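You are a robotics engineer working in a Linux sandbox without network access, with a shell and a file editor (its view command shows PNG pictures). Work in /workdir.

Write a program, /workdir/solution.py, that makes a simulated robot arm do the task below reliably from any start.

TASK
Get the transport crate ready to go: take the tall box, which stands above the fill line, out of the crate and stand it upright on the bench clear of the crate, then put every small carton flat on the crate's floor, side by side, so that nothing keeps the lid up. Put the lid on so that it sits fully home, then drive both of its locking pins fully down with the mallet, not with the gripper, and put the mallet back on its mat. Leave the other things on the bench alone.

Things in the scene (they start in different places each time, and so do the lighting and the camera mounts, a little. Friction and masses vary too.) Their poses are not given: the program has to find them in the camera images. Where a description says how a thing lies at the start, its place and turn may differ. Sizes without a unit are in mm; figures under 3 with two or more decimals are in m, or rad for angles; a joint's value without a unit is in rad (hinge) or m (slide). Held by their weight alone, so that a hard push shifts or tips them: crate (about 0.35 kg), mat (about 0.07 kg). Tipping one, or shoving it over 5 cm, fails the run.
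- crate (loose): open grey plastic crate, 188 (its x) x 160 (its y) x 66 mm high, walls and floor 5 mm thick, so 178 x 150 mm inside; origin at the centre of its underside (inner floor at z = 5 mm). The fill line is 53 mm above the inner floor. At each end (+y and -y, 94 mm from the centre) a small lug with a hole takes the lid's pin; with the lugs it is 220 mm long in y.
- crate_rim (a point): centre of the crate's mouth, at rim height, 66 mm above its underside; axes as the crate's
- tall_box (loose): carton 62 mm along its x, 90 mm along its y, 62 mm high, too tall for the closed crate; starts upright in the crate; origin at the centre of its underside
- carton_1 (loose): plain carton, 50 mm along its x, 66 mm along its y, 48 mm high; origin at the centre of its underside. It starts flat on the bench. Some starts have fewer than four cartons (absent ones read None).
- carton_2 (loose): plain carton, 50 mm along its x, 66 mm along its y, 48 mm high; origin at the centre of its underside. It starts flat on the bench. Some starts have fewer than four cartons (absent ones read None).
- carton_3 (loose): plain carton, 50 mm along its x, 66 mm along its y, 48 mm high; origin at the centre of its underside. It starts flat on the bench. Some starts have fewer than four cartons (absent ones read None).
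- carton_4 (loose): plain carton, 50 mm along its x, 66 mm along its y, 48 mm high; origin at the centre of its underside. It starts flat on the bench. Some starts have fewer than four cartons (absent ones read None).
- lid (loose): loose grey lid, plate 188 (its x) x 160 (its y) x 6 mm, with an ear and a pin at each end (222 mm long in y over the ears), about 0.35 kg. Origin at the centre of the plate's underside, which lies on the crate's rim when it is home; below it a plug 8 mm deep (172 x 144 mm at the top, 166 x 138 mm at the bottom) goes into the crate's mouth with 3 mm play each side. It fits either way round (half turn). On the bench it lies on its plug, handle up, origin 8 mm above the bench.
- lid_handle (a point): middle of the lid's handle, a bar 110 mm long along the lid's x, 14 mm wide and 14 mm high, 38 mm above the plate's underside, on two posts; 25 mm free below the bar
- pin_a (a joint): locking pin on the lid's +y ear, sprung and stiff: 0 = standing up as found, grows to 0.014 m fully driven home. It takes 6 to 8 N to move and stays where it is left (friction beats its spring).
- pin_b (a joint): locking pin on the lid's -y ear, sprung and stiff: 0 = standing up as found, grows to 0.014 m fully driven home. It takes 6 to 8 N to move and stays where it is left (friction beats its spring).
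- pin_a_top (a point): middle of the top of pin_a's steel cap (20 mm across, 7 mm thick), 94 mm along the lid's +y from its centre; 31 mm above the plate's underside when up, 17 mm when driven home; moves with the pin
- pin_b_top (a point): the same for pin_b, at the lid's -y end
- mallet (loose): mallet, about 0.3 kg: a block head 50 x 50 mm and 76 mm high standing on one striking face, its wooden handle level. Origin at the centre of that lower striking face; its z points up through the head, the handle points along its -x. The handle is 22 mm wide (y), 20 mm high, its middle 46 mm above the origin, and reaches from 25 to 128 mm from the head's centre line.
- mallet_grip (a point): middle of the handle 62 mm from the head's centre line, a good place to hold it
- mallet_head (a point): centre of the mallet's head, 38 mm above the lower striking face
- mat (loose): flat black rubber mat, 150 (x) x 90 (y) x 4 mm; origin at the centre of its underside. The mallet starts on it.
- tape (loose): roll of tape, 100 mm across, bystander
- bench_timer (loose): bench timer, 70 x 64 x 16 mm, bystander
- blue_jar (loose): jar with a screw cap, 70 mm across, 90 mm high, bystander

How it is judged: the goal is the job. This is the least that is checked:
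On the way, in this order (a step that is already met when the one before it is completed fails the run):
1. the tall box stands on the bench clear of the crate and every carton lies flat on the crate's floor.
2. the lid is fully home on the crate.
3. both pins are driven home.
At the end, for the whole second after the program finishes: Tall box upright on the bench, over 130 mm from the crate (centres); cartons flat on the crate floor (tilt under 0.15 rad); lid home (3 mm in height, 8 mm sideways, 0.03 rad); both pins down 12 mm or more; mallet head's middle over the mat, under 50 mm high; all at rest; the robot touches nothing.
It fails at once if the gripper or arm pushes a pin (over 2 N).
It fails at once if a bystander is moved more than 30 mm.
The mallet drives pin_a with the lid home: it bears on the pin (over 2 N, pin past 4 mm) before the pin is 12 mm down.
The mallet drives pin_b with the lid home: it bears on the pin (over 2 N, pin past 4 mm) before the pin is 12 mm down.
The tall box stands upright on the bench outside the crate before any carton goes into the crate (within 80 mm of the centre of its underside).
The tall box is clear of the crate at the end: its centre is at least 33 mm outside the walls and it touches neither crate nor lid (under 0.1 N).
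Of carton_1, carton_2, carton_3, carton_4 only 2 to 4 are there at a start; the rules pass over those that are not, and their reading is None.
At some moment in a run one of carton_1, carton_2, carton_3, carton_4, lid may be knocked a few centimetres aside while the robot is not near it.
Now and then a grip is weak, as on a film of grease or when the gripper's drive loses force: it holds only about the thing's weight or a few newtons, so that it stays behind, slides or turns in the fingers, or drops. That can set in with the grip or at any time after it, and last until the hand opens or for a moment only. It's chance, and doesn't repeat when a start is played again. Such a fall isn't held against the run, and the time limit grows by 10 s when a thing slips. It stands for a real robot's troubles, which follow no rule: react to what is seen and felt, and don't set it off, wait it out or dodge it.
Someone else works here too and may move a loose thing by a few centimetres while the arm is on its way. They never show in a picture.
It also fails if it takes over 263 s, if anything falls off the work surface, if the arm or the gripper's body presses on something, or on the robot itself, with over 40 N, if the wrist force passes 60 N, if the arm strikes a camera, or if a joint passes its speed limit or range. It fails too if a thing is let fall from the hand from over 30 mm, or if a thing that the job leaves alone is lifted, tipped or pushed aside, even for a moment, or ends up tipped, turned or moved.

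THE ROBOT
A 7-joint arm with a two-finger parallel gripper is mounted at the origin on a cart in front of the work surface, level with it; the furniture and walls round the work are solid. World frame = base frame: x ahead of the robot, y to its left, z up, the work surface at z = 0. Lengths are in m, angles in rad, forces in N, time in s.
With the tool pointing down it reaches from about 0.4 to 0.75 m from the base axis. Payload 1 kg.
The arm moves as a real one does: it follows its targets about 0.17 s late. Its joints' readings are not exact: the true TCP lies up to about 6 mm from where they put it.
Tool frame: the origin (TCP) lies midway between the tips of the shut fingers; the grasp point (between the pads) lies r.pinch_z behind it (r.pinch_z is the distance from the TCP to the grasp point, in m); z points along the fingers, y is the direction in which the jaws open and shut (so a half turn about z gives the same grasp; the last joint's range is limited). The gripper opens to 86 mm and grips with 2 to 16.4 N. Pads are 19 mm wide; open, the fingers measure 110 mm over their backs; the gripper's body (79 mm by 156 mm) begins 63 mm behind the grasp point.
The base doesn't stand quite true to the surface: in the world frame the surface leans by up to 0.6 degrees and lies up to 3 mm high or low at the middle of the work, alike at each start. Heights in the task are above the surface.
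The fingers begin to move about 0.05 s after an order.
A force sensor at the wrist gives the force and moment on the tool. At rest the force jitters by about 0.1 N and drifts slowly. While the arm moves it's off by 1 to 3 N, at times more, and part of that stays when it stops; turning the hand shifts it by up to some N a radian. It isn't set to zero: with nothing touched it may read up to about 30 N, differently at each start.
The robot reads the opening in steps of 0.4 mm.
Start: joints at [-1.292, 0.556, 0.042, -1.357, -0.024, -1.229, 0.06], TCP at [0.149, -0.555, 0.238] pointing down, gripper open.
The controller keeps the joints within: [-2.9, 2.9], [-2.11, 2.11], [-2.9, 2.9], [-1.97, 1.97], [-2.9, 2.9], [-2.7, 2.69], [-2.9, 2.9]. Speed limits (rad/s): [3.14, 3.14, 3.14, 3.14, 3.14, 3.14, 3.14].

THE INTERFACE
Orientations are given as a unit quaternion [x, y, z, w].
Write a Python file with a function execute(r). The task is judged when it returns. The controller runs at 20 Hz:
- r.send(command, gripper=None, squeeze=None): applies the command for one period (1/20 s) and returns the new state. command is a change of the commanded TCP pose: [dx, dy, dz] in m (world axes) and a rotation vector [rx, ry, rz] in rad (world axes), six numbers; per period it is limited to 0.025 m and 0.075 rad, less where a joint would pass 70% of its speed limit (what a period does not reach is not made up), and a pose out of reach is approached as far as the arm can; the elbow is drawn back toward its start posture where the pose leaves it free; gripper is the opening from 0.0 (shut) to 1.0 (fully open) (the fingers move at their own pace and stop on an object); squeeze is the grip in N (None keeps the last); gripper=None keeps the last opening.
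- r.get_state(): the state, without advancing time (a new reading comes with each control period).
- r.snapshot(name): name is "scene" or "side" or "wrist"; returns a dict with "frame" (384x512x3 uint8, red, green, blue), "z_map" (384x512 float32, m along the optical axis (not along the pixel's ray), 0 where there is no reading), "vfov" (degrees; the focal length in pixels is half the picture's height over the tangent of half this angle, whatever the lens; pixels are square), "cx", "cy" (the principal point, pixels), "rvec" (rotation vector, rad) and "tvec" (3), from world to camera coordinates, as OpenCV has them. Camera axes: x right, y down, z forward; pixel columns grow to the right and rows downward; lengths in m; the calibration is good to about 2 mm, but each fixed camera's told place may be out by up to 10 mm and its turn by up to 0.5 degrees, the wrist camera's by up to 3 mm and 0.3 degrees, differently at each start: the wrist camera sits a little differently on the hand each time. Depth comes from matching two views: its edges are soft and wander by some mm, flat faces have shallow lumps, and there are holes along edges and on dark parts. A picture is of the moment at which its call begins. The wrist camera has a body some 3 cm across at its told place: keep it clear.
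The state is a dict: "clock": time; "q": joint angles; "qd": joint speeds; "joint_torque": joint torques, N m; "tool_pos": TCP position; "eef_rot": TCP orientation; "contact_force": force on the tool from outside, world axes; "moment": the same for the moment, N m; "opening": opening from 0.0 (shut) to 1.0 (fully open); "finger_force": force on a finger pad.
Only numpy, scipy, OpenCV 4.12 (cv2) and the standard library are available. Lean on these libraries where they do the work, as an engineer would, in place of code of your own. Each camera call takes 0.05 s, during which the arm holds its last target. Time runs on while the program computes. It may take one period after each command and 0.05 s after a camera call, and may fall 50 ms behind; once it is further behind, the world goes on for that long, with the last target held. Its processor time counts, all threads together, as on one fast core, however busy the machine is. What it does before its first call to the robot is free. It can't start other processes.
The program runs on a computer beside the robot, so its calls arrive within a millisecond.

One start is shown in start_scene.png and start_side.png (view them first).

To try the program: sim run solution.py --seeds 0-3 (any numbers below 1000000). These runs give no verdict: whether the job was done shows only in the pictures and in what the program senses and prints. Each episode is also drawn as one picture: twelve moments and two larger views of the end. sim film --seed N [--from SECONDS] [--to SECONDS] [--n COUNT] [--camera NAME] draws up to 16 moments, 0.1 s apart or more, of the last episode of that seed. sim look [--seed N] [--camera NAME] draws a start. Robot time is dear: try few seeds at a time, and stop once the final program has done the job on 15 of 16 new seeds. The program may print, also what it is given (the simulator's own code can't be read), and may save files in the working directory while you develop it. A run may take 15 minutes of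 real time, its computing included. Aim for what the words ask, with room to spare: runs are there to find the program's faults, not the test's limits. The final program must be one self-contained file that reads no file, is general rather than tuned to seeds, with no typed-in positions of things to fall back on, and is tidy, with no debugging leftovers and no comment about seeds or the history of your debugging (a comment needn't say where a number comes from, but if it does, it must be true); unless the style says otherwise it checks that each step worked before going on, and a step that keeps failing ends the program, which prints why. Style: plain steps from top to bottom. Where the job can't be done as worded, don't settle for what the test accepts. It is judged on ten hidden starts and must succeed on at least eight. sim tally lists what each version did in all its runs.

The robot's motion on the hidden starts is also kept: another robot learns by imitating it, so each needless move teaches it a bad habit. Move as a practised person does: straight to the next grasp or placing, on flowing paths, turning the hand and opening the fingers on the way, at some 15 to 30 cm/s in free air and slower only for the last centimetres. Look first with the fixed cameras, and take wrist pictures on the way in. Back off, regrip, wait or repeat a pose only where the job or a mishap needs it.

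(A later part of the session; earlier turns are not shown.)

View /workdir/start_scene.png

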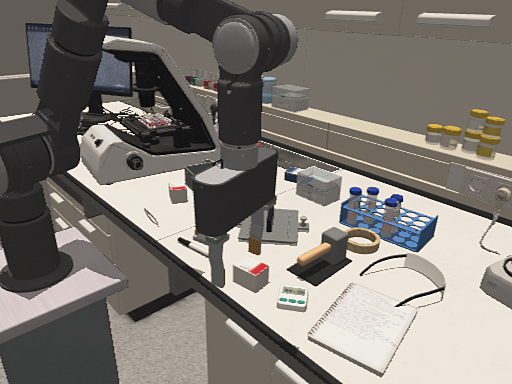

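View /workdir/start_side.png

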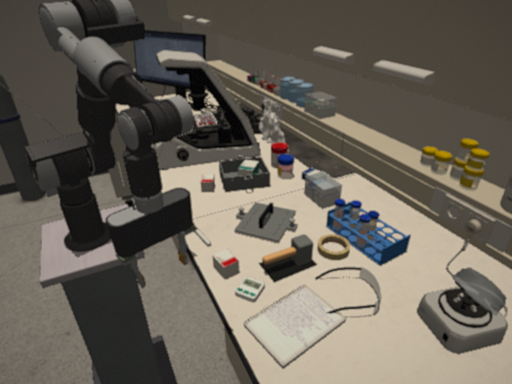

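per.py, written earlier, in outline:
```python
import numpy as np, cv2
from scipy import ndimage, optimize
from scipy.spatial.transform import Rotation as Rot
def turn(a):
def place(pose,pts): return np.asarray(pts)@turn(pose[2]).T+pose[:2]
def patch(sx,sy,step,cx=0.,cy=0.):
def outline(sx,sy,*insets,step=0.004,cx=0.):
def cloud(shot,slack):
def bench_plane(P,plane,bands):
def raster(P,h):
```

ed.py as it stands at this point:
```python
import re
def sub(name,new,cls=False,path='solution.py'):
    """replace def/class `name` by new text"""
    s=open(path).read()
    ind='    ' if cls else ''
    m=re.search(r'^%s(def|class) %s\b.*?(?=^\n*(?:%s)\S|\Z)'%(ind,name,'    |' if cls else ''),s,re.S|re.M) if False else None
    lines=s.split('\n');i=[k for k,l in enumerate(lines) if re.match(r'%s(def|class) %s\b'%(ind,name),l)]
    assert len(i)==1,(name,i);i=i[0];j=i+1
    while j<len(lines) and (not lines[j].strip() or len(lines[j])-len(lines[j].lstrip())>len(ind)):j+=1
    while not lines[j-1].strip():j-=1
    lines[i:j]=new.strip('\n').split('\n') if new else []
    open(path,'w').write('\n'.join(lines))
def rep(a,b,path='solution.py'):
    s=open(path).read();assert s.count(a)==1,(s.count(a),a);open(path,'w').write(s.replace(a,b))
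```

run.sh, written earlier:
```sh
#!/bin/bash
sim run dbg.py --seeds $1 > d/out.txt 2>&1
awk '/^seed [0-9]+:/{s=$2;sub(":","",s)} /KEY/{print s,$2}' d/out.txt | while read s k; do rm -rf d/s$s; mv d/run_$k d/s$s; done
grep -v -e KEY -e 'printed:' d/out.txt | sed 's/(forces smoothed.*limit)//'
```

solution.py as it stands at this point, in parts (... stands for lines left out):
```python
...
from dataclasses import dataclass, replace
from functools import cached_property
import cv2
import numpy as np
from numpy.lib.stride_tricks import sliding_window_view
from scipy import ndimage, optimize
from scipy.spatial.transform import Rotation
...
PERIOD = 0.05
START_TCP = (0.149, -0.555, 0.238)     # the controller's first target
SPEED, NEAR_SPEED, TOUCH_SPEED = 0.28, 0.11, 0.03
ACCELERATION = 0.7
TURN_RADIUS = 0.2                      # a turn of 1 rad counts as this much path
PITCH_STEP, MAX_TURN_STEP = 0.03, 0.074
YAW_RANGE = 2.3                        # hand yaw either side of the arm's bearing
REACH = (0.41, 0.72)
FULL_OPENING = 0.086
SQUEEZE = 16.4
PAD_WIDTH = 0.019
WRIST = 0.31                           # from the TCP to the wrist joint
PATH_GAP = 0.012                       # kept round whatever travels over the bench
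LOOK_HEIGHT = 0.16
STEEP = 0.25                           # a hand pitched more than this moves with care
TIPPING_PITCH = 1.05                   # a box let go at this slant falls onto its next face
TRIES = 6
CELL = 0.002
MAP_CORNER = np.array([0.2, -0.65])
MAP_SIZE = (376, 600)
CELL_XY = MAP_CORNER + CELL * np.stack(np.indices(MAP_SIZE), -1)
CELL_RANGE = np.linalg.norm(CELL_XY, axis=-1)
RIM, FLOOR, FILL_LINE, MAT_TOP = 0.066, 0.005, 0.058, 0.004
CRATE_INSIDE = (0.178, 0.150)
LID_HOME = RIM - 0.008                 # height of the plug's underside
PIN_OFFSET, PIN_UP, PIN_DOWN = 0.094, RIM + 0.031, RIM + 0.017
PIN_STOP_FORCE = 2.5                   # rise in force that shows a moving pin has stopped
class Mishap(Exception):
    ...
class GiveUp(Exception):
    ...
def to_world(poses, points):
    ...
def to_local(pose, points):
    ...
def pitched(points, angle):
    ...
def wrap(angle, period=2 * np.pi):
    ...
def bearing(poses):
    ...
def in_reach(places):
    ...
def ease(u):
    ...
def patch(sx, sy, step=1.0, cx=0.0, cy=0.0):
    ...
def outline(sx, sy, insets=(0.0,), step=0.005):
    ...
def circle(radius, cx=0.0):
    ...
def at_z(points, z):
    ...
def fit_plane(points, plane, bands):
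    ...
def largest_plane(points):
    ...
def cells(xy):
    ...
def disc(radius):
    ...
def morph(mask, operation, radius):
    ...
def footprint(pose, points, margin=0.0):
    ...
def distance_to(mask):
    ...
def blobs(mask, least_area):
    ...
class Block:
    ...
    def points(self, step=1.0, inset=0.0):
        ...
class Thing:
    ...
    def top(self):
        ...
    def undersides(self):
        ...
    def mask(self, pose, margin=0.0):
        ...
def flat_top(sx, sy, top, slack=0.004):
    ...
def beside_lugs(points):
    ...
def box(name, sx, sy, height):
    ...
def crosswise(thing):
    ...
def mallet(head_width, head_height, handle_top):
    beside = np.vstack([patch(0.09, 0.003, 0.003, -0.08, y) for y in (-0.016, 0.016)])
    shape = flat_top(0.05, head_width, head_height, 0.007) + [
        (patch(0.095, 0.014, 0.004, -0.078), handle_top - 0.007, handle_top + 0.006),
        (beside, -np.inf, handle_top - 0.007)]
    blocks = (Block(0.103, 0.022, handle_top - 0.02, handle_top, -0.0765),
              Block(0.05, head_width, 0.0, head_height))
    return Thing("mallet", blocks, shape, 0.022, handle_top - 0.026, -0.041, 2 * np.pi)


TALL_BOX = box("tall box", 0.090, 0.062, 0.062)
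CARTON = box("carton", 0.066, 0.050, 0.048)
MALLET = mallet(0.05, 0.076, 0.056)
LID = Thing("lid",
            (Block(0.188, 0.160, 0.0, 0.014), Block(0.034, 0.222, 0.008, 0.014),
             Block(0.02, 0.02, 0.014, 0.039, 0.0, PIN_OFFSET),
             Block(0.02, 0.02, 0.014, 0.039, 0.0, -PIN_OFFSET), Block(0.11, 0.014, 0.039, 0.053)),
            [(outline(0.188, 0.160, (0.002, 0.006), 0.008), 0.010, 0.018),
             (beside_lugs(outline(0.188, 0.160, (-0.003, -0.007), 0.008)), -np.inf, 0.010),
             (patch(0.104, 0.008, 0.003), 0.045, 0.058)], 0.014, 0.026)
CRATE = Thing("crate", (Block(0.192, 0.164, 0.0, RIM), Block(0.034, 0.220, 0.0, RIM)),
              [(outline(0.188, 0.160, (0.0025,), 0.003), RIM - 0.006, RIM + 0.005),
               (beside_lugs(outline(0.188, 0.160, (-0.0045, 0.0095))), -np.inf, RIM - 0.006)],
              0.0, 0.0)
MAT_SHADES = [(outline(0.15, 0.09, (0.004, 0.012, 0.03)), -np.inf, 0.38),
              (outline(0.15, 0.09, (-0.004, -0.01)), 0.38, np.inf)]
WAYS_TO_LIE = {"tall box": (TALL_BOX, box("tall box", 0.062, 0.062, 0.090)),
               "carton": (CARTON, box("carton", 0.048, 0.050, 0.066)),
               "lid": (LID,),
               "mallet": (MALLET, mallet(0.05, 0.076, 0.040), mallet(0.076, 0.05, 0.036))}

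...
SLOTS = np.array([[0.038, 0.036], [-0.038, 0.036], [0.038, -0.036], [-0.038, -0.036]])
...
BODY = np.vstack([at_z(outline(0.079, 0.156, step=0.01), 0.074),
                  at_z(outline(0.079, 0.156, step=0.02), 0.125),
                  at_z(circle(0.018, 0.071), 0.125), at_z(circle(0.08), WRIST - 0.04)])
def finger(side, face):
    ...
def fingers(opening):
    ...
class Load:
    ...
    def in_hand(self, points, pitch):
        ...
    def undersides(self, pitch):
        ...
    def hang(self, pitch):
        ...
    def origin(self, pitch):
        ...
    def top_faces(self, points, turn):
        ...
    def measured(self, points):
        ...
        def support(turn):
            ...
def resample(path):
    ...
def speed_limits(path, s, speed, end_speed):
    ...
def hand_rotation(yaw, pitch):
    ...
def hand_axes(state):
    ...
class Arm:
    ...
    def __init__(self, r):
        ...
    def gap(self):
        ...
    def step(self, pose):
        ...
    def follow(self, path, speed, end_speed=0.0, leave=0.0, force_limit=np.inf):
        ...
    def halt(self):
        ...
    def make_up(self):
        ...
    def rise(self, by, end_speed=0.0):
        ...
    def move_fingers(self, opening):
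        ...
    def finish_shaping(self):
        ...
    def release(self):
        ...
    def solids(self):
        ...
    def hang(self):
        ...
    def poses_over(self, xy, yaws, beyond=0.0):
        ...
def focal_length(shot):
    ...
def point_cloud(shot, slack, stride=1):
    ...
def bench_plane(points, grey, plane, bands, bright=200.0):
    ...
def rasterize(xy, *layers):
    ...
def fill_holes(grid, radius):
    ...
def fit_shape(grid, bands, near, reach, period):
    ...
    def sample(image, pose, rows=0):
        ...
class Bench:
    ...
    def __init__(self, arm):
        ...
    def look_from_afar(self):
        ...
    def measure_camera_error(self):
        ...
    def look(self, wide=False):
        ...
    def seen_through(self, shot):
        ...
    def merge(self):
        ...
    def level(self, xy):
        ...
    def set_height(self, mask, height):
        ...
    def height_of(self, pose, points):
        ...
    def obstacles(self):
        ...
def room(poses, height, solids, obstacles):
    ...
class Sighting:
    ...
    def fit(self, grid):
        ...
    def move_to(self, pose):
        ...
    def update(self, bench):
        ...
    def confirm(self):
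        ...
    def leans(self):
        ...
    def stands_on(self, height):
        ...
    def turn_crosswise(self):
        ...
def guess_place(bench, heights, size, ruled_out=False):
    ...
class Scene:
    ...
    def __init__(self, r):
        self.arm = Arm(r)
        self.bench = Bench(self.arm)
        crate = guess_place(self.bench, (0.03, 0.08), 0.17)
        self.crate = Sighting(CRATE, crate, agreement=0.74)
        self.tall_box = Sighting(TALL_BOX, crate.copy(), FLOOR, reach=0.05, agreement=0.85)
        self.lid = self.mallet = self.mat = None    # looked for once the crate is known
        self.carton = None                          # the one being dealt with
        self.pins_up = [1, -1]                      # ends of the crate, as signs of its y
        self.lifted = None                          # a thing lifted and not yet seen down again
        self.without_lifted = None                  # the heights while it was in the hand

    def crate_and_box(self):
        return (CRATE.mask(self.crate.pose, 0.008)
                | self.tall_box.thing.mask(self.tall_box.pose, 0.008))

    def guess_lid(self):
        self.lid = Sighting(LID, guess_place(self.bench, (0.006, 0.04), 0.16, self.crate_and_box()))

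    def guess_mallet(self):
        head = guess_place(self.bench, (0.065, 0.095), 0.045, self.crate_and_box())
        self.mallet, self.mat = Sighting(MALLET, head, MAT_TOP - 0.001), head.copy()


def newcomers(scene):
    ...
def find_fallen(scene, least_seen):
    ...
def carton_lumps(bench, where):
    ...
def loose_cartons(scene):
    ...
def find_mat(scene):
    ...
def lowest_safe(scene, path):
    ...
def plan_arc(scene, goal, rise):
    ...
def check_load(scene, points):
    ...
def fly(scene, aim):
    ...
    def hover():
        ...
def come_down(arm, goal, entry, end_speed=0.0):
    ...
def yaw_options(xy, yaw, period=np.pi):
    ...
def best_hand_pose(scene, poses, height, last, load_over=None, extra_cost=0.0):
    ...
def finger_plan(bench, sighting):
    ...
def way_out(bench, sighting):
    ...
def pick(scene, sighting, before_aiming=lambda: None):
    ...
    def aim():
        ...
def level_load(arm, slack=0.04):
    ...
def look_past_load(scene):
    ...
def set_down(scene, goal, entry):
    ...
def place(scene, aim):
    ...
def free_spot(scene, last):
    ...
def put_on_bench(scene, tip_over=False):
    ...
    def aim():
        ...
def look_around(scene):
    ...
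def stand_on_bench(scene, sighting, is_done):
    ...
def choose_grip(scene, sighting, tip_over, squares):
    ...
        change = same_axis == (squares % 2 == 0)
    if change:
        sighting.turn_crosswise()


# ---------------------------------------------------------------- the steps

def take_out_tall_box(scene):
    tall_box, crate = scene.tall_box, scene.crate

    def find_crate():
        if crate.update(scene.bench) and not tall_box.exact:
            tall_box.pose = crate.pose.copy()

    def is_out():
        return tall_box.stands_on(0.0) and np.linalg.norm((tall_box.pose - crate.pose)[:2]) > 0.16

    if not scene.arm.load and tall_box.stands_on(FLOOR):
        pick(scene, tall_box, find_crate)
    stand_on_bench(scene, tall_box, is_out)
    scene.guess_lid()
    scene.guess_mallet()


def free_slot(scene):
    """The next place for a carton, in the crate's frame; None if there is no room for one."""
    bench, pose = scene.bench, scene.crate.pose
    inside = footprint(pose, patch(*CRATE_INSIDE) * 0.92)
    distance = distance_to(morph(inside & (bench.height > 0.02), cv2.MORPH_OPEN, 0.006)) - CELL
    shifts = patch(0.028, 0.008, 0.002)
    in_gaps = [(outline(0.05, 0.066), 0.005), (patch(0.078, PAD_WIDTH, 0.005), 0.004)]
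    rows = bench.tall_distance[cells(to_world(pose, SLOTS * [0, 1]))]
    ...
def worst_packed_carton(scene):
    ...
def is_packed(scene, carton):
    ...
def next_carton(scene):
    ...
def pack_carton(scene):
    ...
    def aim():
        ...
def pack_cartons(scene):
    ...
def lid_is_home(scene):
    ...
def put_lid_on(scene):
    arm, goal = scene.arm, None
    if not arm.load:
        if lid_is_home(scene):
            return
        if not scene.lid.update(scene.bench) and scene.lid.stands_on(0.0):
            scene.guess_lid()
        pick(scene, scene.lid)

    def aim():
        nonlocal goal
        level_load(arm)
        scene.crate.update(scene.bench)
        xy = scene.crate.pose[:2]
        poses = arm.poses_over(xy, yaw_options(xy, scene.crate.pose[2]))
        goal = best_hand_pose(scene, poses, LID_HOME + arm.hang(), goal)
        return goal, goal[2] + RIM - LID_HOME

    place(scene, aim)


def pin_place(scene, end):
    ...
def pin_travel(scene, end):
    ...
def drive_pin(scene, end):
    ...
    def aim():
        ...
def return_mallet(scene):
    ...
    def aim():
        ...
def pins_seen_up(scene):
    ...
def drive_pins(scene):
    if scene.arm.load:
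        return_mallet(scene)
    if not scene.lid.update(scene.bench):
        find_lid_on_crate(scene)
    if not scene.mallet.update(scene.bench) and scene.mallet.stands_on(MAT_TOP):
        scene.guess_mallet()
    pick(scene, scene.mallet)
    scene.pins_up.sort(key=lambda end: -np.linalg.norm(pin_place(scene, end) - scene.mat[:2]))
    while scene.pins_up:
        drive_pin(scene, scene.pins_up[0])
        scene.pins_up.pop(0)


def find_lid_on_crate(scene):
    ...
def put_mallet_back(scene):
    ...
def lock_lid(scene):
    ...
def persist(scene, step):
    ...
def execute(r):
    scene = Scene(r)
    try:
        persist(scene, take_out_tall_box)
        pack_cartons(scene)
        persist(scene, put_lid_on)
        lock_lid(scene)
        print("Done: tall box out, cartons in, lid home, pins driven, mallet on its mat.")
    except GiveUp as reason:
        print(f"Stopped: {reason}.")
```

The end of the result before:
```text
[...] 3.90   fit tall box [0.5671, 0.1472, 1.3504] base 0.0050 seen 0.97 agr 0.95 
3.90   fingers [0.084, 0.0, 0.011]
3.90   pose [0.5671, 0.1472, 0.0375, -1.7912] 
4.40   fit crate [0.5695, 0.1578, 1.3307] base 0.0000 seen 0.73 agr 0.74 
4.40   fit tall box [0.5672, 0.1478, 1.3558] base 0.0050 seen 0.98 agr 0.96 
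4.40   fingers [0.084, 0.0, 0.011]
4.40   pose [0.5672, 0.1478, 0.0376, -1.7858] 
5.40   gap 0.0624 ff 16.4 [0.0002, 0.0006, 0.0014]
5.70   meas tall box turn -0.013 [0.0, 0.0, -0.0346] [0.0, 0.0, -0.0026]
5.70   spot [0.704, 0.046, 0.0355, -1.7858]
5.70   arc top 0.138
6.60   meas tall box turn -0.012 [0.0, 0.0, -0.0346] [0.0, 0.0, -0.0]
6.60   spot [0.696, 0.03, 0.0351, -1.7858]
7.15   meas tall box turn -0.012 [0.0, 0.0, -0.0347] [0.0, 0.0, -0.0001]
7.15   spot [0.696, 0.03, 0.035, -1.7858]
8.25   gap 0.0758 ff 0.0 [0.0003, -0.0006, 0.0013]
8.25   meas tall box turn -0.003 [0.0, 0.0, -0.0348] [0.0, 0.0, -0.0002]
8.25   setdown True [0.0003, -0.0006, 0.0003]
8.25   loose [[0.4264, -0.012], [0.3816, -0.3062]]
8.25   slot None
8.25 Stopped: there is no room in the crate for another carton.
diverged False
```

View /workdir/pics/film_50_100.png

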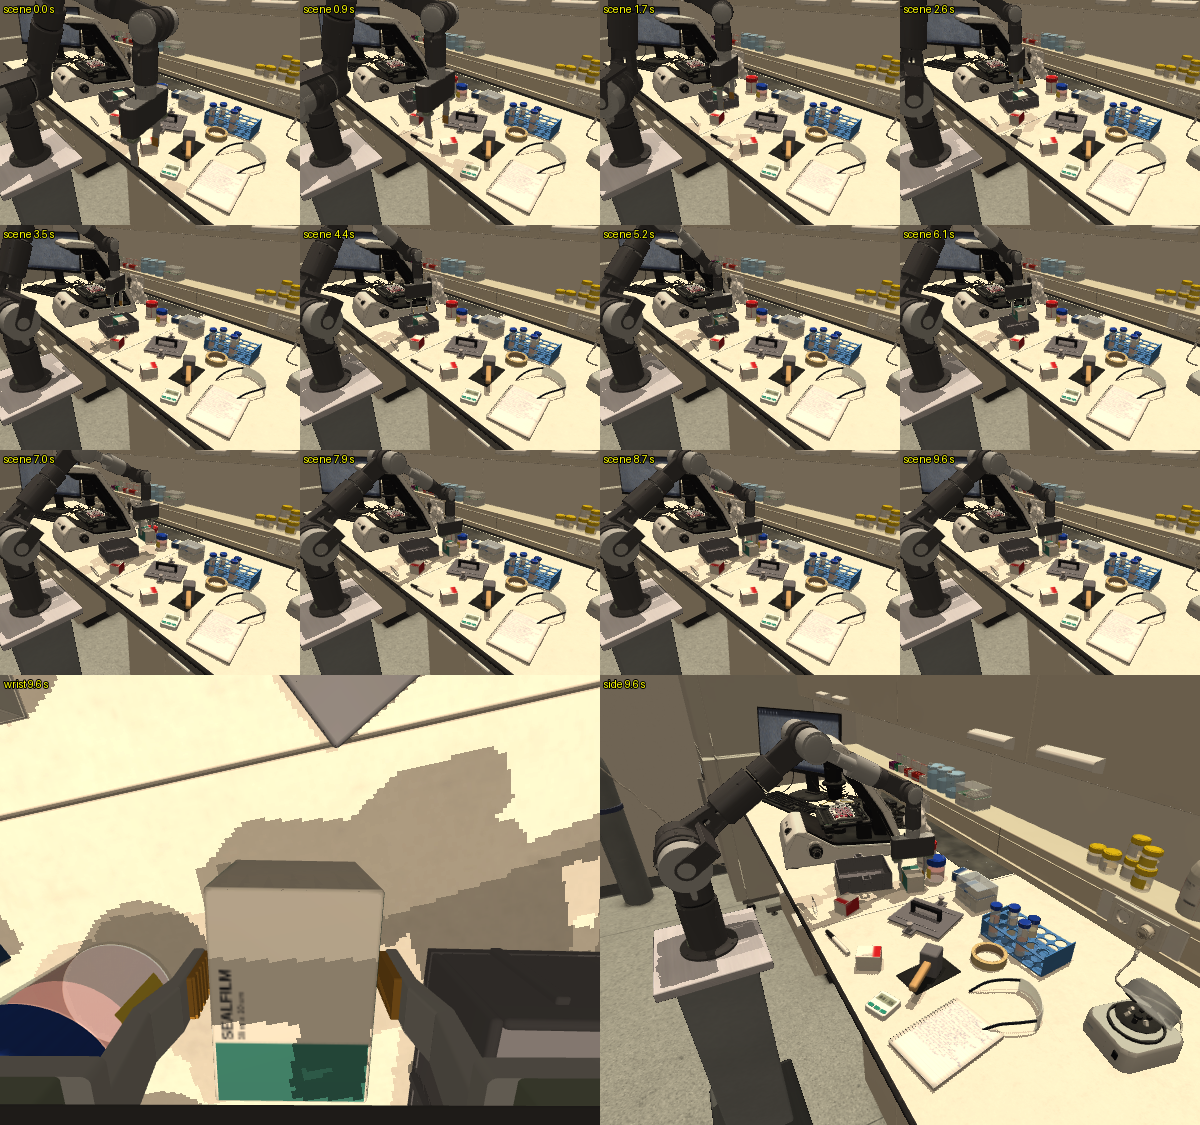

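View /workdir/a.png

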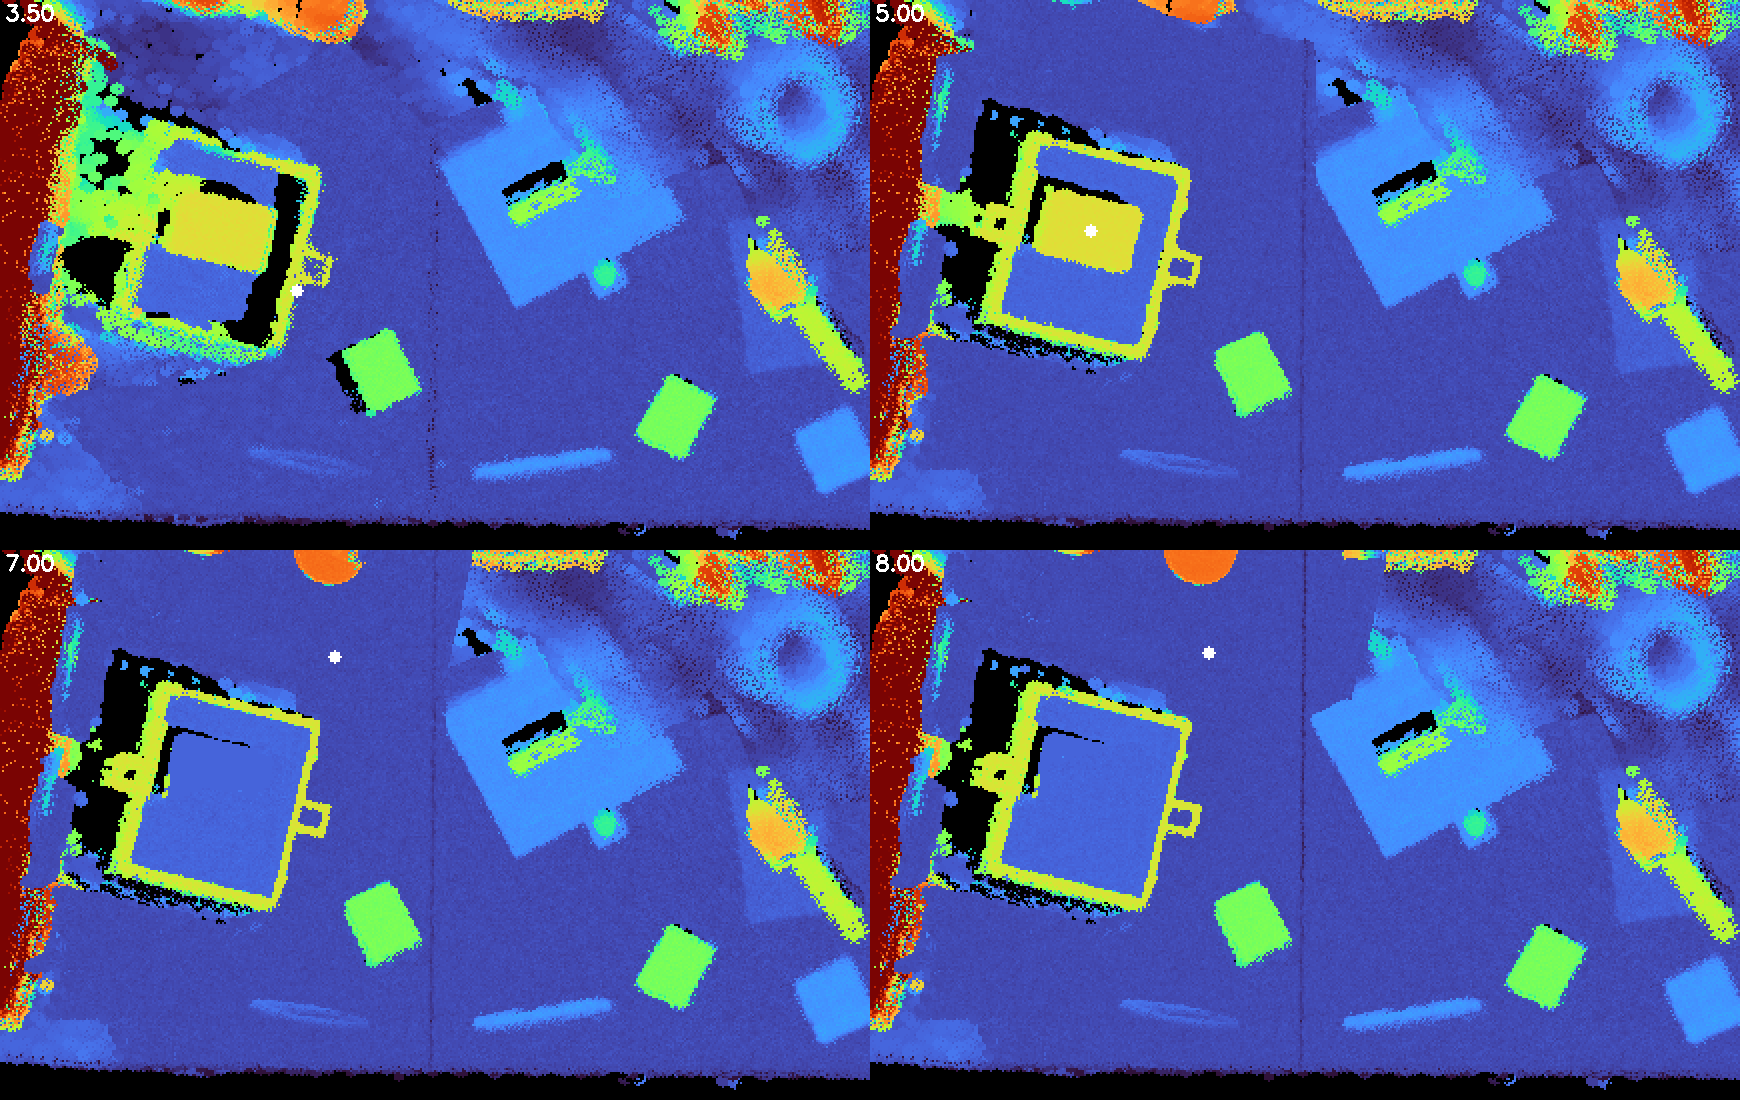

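```bash
cd /workdir && cat > gs.py <<'E'
import pickle,numpy as np,cv2,lg,sys
import solution as S
from per import show
class R:
    def __init__(s,d):s.d=d
    def get_state(s):return s.d['state']
    def snapshot(s,n):return s.d[n]
def starts():
    for k in range(16):yield k,pickle.load(open('d/start_%02d.pkl'%k,'rb'))
    for k in (100,):
        log=lg.load(k);d={'state':log[0][2]}
        for a,x,v in log:
            if a=='snap':d.setdefault(x,v)
        yield k,d
if __name__=='__main__':
  ims=[]
  for k,d in starts():
    sc=S.Scene(R(d));b=sc.bench
    im=show(b.height,-0.01,0.12);m=(b.shade<0.65)&(b.height>0.03)&(b.height<0.08)&(b.tall_distance>0.02)
    im[~m]//=2
    i,j=S.cells(sc.crate.pose);cv2.circle(im,(int(j),int(i)),4,(255,255,255),-1)
    ims.append(im[50:300,130:520][::-1,::-1])
  ims+=[ims[0]*0]*(-len(ims)%4)
  cv2.imwrite('a.png',np.vstack([np.hstack(ims[i:i+4]) for i in range(0,len(ims),4)]))
E
python3 gs.py
```

View /workdir/a.png

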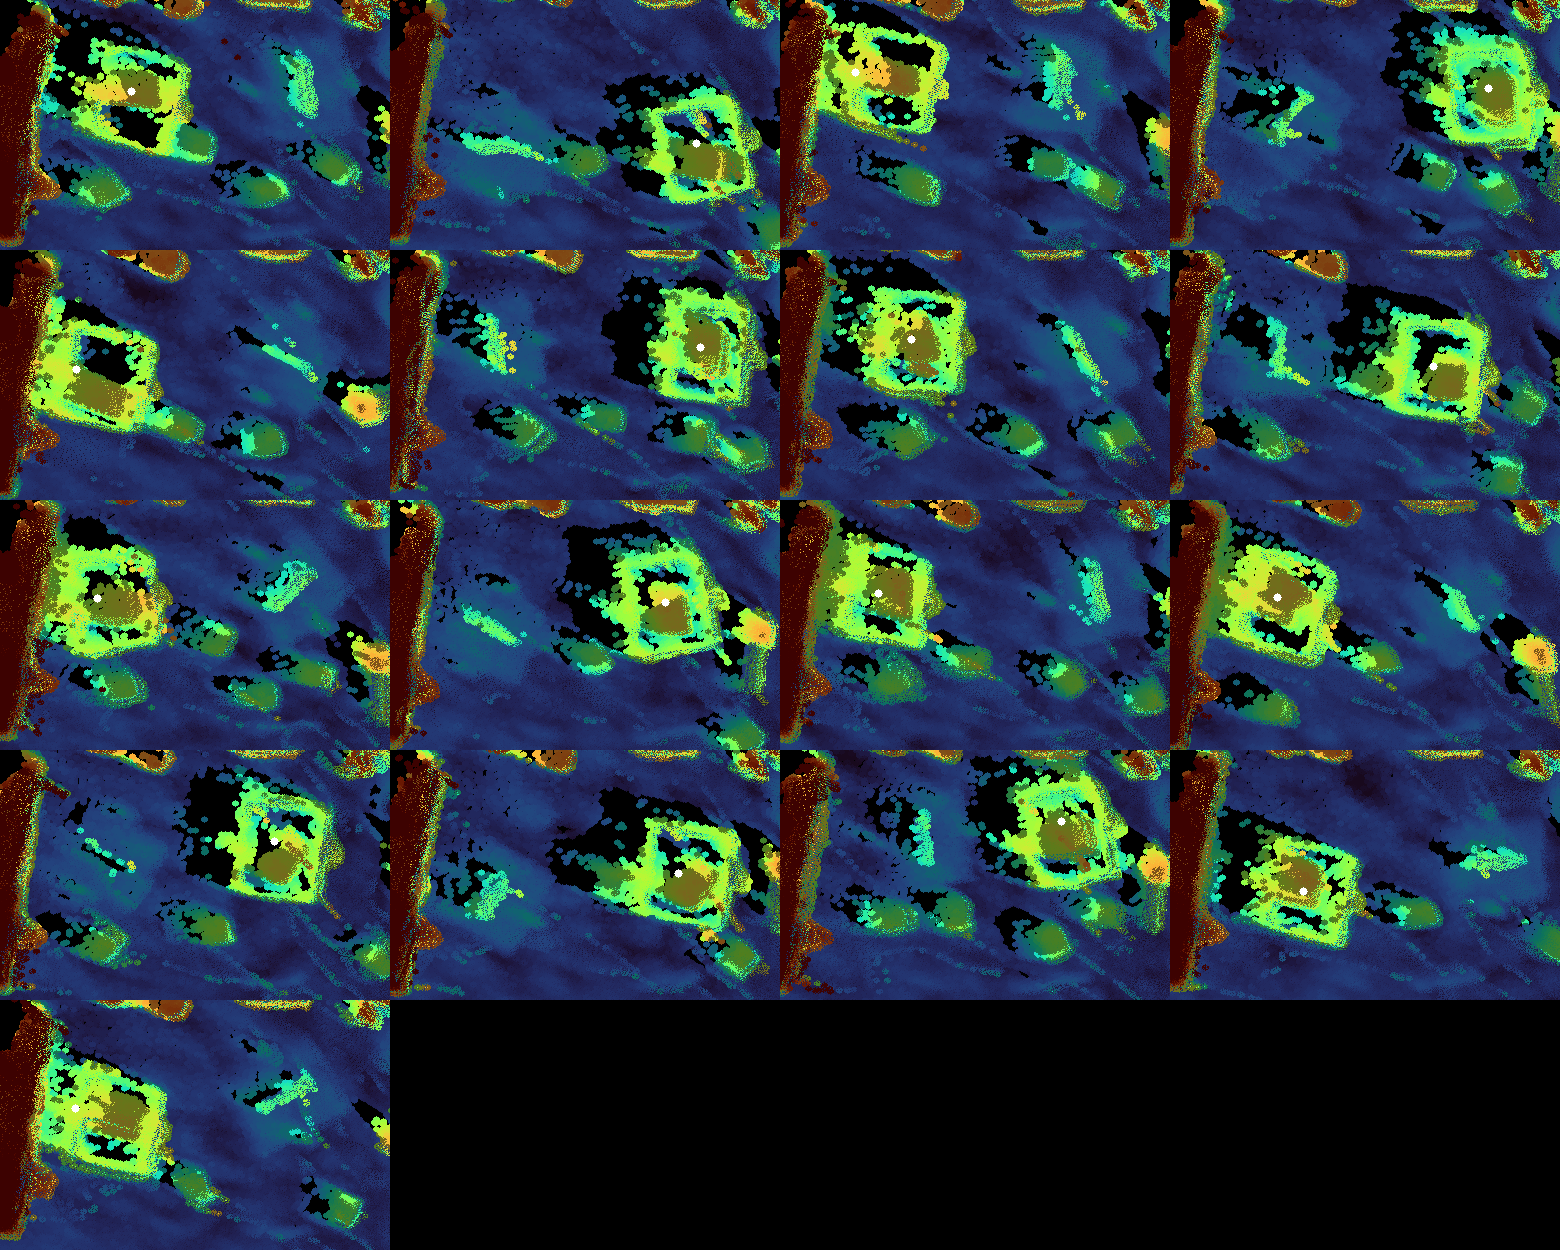

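```bash
cd /workdir && python3 - <<'E'
from ed import rep
rep('''MAT_SHADES =''','''BLURRED_CRATE = [(outline(0.188, 0.160, (0.0, 0.005)), 0.04, 0.085),
                 (outline(0.188, 0.160, (-0.02, -0.03)), -np.inf, 0.035)]
MAT_SHADES =''')
rep('''        crate = guess_place(self.bench, (0.03, 0.08), 0.17)
        self.crate = Sighting(CRATE, crate, agreement=0.74)
        self.tall_box = Sighting(TALL_BOX, crate.copy(), FLOOR, reach=0.05, agreement=0.85)
        self.lid = self.mallet = self.mat = None    # looked for once the crate is known
''','''        self.crate = self.tall_box = self.lid = self.mallet = self.mat = None
''')
rep('''    def guess_lid(self):
''','''    def guess_crate_and_box(self):
        near = guess_place(self.bench, (0.03, 0.08), 0.17)
        pose = fit_shape(self.bench.height, BLURRED_CRATE, near, 0.12, np.pi)[0]
        self.crate = Sighting(CRATE, pose, agreement=0.74)
        self.tall_box = Sighting(TALL_BOX, pose.copy(), FLOOR, reach=0.06, agreement=0.85)

    def guess_lid(self):
''')
rep('''    tall_box, crate = scene.tall_box, scene.crate

    def find_crate():''','''    if scene.crate is None or not (scene.crate.exact or scene.tall_box.exact):
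        scene.guess_crate_and_box()
    tall_box, crate = scene.tall_box, scene.crate

    def find_crate():''')
E
sed -i 's/sc=S.Scene(R(d));b=sc.bench/sc=S.Scene(R(d));b=sc.bench;sc.guess_crate_and_box()/; s/^    ims.append(im\[50/    cv2.polylines(im,[np.int32(np.c_[S.cells(S.to_world(sc.crate.pose,S.patch(.188,.16)[[0,1,3,2]]))][:,::-1])],True,(255,0,255),1)\n    ims.append(im[50/' gs.py; python3 gs.py
```

View /workdir/a.png

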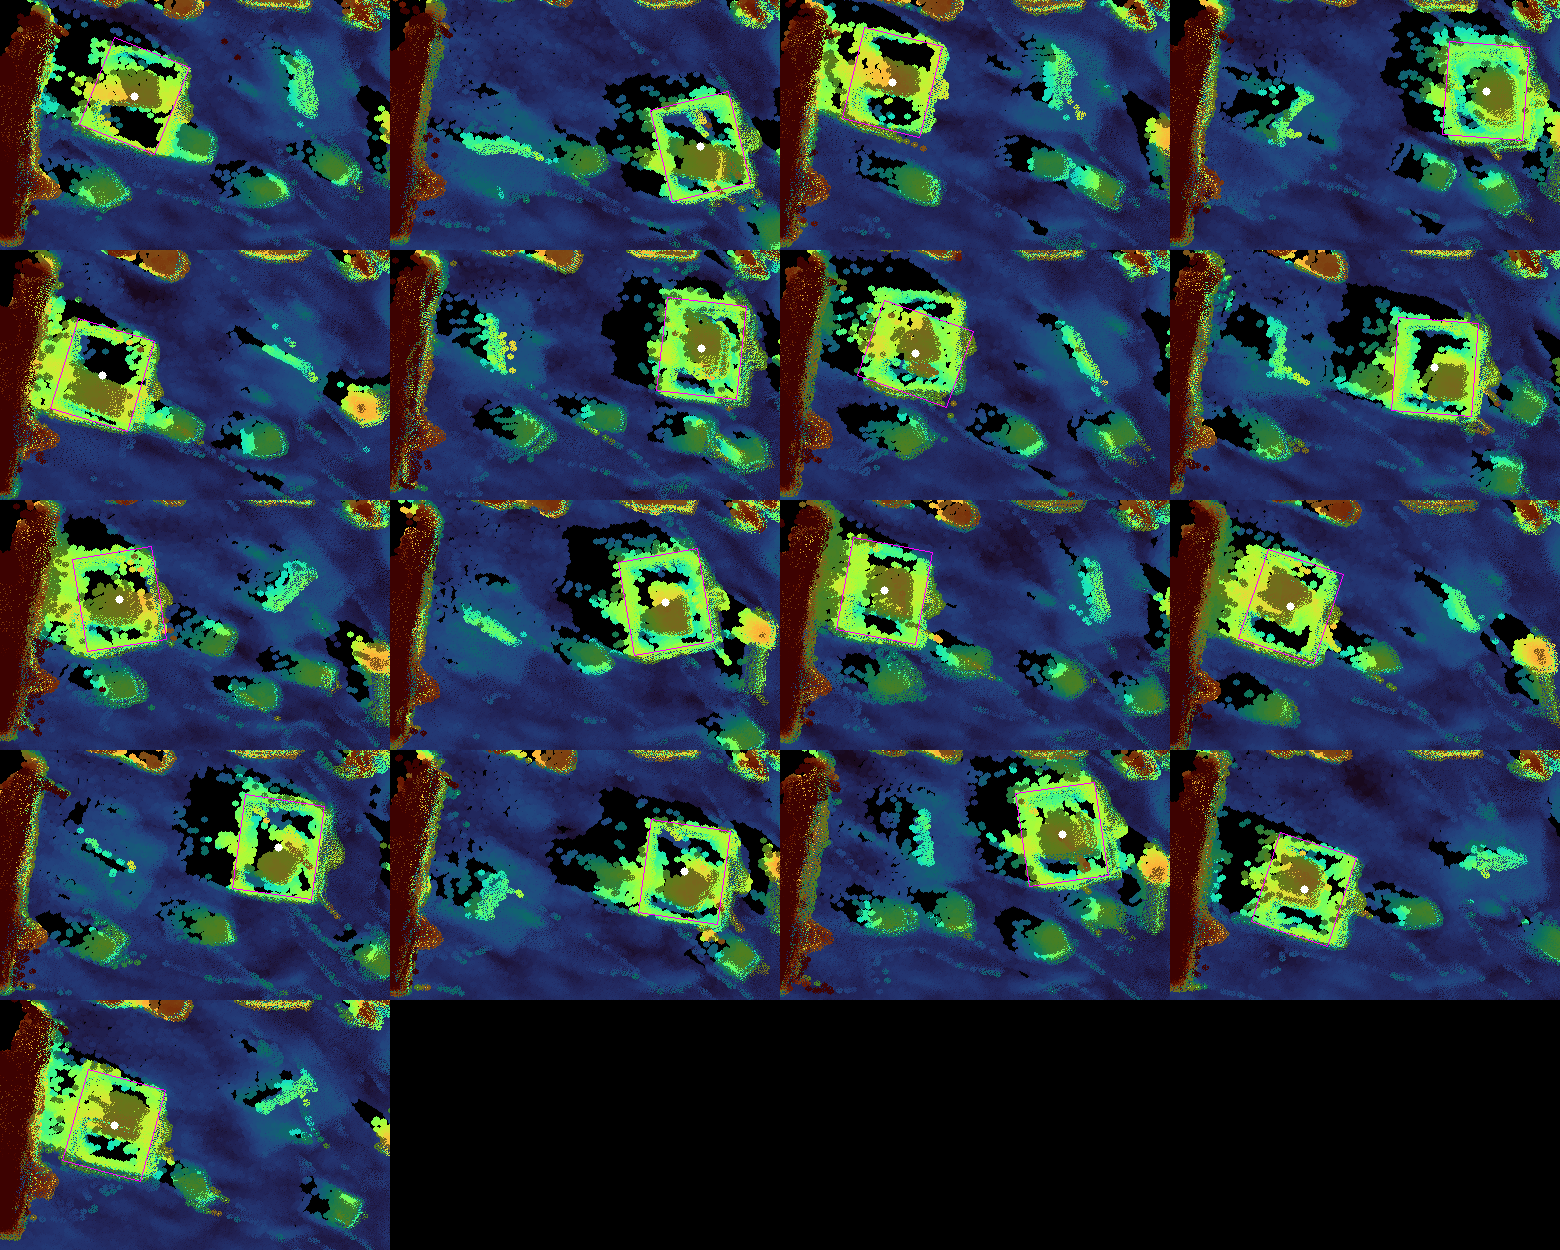

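```bash
cd /workdir && python3 - <<'E'
from ed import rep,sub
rep('''        self.crate = self.tall_box = self.lid = self.mallet = self.mat = None
''','''        self.crate = self.guess_crate()
        self.tall_box = Sighting(TALL_BOX, self.crate.pose, FLOOR, reach=0.06, agreement=0.85)
        self.lid = self.mallet = self.mat = None    # looked for once the crate is known
''')
sub('guess_crate_and_box','''    def guess_crate(self):
        near = guess_place(self.bench, (0.03, 0.08), 0.17)
        pose = fit_shape(self.bench.height, BLURRED_CRATE, near, 0.12, np.pi)[0]
        return Sighting(CRATE, pose, agreement=0.74)''',cls=True)
sub('guess_lid','''    def guess_lid(self):
        return Sighting(LID, guess_place(self.bench, (0.006, 0.04), 0.16, self.crate_and_box()))''',cls=True)
sub('guess_mallet','''    def guess_mallet_and_mat(self):
        head = guess_place(self.bench, (0.065, 0.095), 0.045, self.crate_and_box())
        return Sighting(MALLET, head, MAT_TOP - 0.001), head''',cls=True)
sub('take_out_tall_box','''def take_out_tall_box(scene):
    tall_box = scene.tall_box

    def find_crate():
        scene.crate.update(scene.bench)
        if not tall_box.exact:
            tall_box.pose = scene.crate.pose

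    def is_out():
        return tall_box.stands_on(0) and np.linalg.norm((tall_box.pose - scene.crate.pose)[:2]) > 0.16

    if not scene.arm.load and tall_box.stands_on(FLOOR):
        pick(scene, tall_box, find_crate)
    if not scene.crate.exact:
        scene.crate = scene.guess_crate()
        if not scene.crate.update(scene.bench):
            raise Mishap("the crate cannot be made out")
    stand_on_bench(scene, tall_box, is_out)
    scene.lid = scene.guess_lid()
    scene.mallet, scene.mat = scene.guess_mallet_and_mat()''')
rep('''        return tall_box.stands_on(0) and np.linalg.norm((tall_box.pose - scene.crate.pose)[:2]) > 0.16
''','''        away = np.linalg.norm((tall_box.pose - scene.crate.pose)[:2])
        return tall_box.stands_on(0.0) and away > 0.16
''')
rep('''            scene.guess_lid()
        pick''','''            scene.lid = scene.guess_lid()
        pick''')
rep('''        scene.guess_mallet()
''','''        scene.mallet, scene.mat = scene.guess_mallet_and_mat()
''')
E
grep -n "guess_" solution.py
cat > ends.py <<'E'
import sys,cv2,glob,numpy as np,os
ims=[]
for s in sys.argv[1:]:
    f=max(glob.glob('pics/film_*_%s.png'%s),key=os.path.getmtime);im=cv2.imread(f)[675:].copy();cv2.putText(im,s,(500,30),0,1,(0,0,255),2);ims.append(im)
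cv2.imwrite('a.png',np.vstack(ims))
E
python3 ends.py 101 102 103; sim film --seed 102 --from 37 --to 45 --n 16 --camera wrist
```

View /workdir/a.png

```text
767:def guess_place(bench, heights, size, ruled_out=False):
783:        self.crate = self.guess_crate()
795:    def guess_crate(self):
796:        near = guess_place(self.bench, (0.03, 0.08), 0.17)
800:    def guess_lid(self):
801:        return Sighting(LID, guess_place(self.bench, (0.006, 0.04), 0.16, self.crate_and_box()))
803:    def guess_mallet_and_mat(self):
804:        head = guess_place(self.bench, (0.065, 0.095), 0.045, self.crate_and_box())
1251:        scene.crate = scene.guess_crate()
1255:    scene.lid = scene.guess_lid()
1256:    scene.mallet, scene.mat = scene.guess_mallet_and_mat()
1367:            scene.lid = scene.guess_lid()
1463:        scene.mallet, scene.mat = scene.guess_mallet_and_mat()
picture: /workdir/pics/part_5_102.png
```

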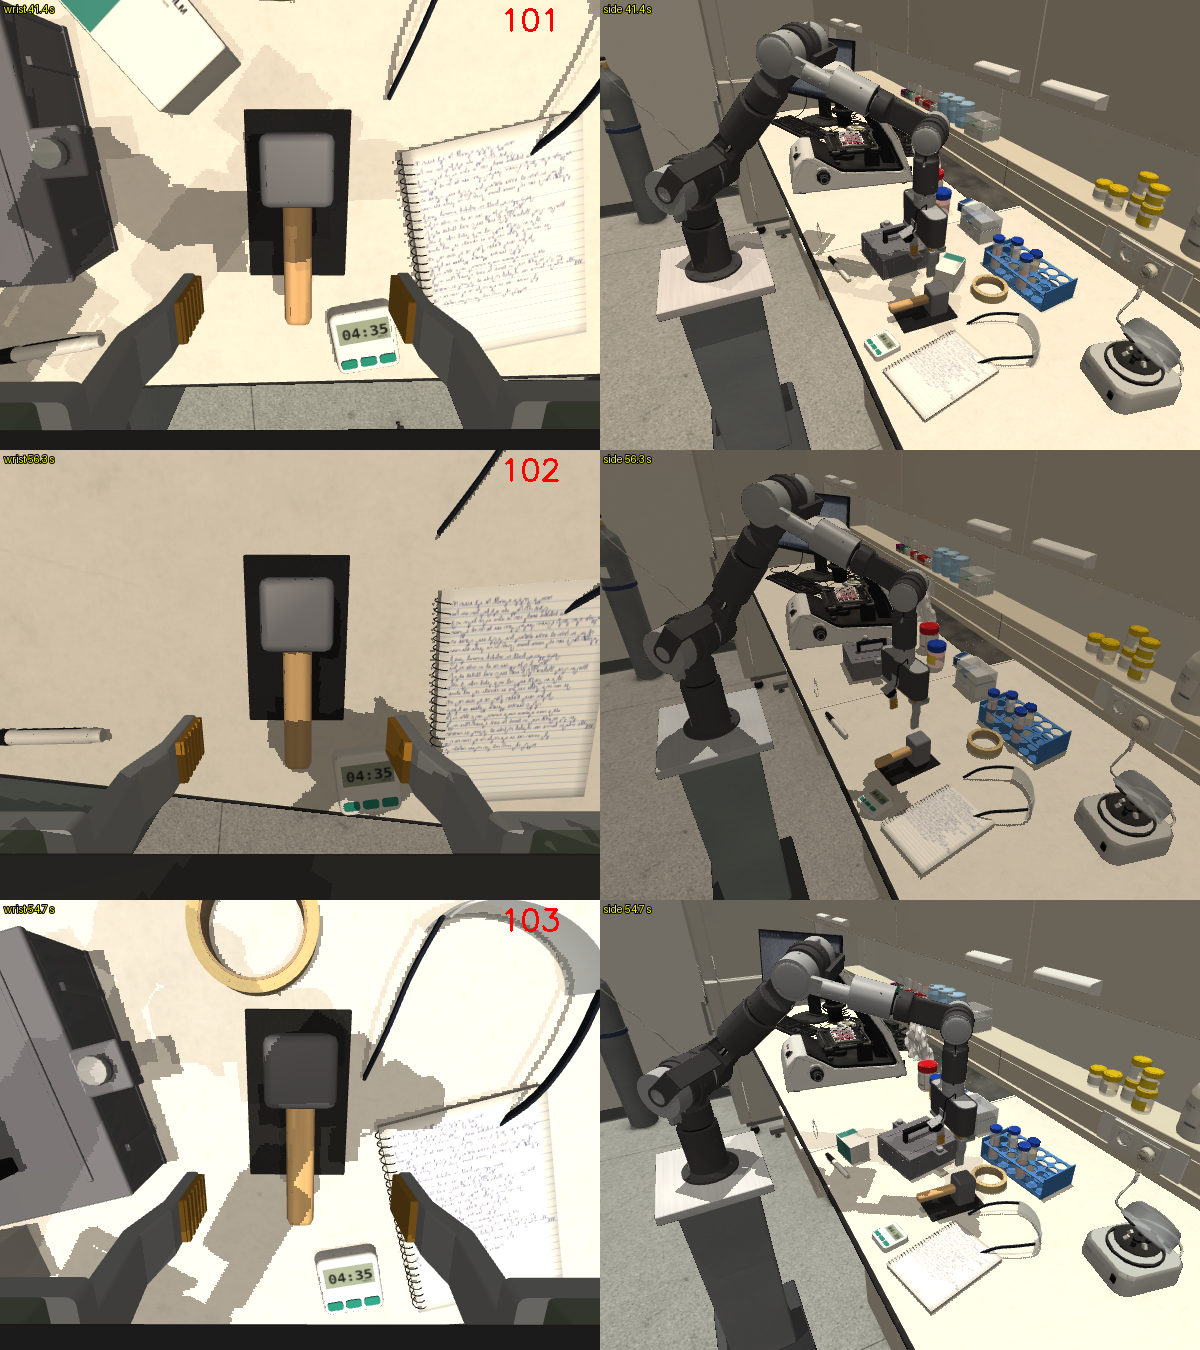

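View /workdir/pics/part_5_102.png

```bash
cd /workdir && ./run.sh 100,13,14,15
```

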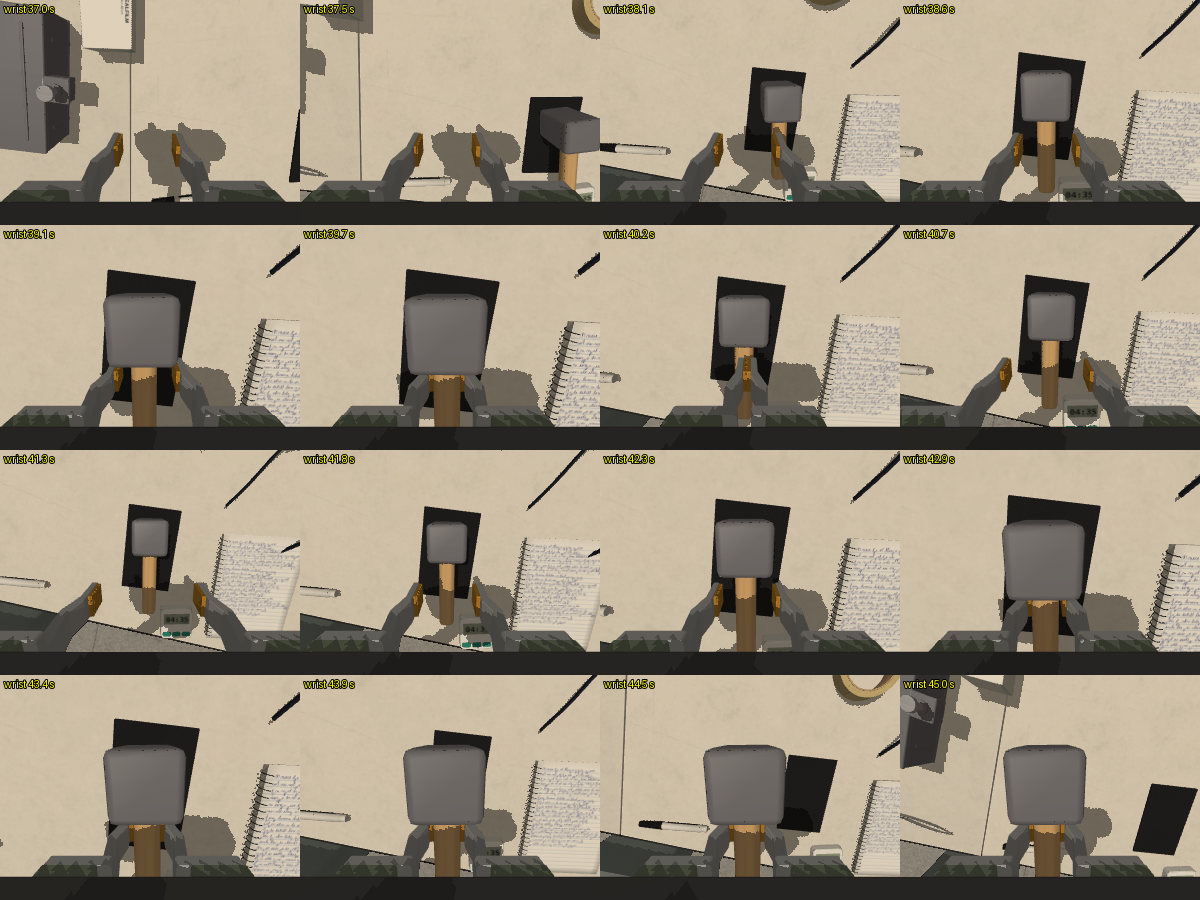

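```text
seed 100: ran (46.28 s, 0.13 s of it while the program computed)
  peaks : {'wrist_N': 12.02, 'joint_speed': 0.52}; upsets: ['lid knocked at 7.6 s']
    19.85 SLID carton turn 0.011 [0.0, 0.0, -0.0252] [0.0, 0.0, -0.0072]
    20.50 20.5 s: the grip on the carton did not hold
    22.10 FALLEN True [('carton', 0.048, [0.382, -0.3088, -0.5051], 0.0005, [0.0, 0.0], np.True_)]
    37.25 pin 1 travel 0.0145 turn 0.053 [0.5507, 0.2188, 0.1132, 0.6765]
    39.85 pin -1 travel 0.0148 turn 0.097 [0.5046, 0.0353, 0.1109, 0.6765]
    44.85 caps [0.0838, 0.0834]
    44.85 Done: tall box out, cartons in, lid home, pins driven, mallet on its mat.
seed 13: ran (40.25 s, 0.15 s of it while the program computed)
  peaks : {'wrist_N': 12.76, 'joint_speed': 0.4}; upsets: ['carton_1 was moved 32 mm at 2.4 s']
    9.20 WAYOUT [-0.012, 0.0123]
    32.70 pin 1 travel 0.0166 turn 0.046 [0.5166, -0.1175, 0.1159, -0.1327]
    35.35 pin -1 travel 0.0156 turn 0.063 [0.5013, -0.3042, 0.1137, -0.1327]
    38.80 caps [0.0829, 0.0825]
    38.80 Done: tall box out, cartons in, lid home, pins driven, mallet on its mat.
seed 14: ran (59.57 s, 0.12 s of it while the program computed)
  peaks : {'wrist_N': 12.6, 'joint_speed': 0.4}; upsets: ['carton_4 knocked at 46.7 s']
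    38.85 SLID lid turn 0.013 [0.0, 0.0, -0.0327] [0.0, 0.0, -0.0067]
    39.50 39.5 s: the grip on the lid did not hold
    41.10 FALLEN True [('lid', 0.053, [0.6283, 0.0806, 0.1039], 0.0001, [0.0, 0.0], True)]
    51.90 pin 1 travel 0.0146 turn 0.017 [0.5835, -0.1038, 0.1138, -0.107]
    54.50 pin -1 travel 0.0147 turn 0.033 [0.6134, -0.2889, 0.112, -0.107]
    58.15 caps [0.0831, 0.0833]
    58.15 Done: tall box out, cartons in, lid home, pins driven, mallet on its mat.
seed 15: ran (47.02 s, 0.07 s of it while the program computed)
  peaks : {'wrist_N': 14.38, 'joint_speed': 0.36}; upsets: ['lid knocked at 32.9 s']
    38.10 pin 1 travel 0.0145 turn 0.037 [0.5203, 0.2049, 0.1149, -0.4552]
    40.70 pin -1 travel 0.0146 turn 0.064 [0.4749, 0.0225, 0.1125, -0.4552]
    45.60 caps [0.0835, 0.0835]
    45.60 Done: tall box out, cartons in, lid home, pins driven, mallet on its mat.
seed 13 drawn, picture: /workdir/pics/film_55_13.png
seed 14 drawn, picture: /workdir/pics/film_55_14.png
seed 15 drawn, picture: /workdir/pics/film_55_15.png
seed 100 drawn, picture: /workdir/pics/film_55_100.png
4 run
```

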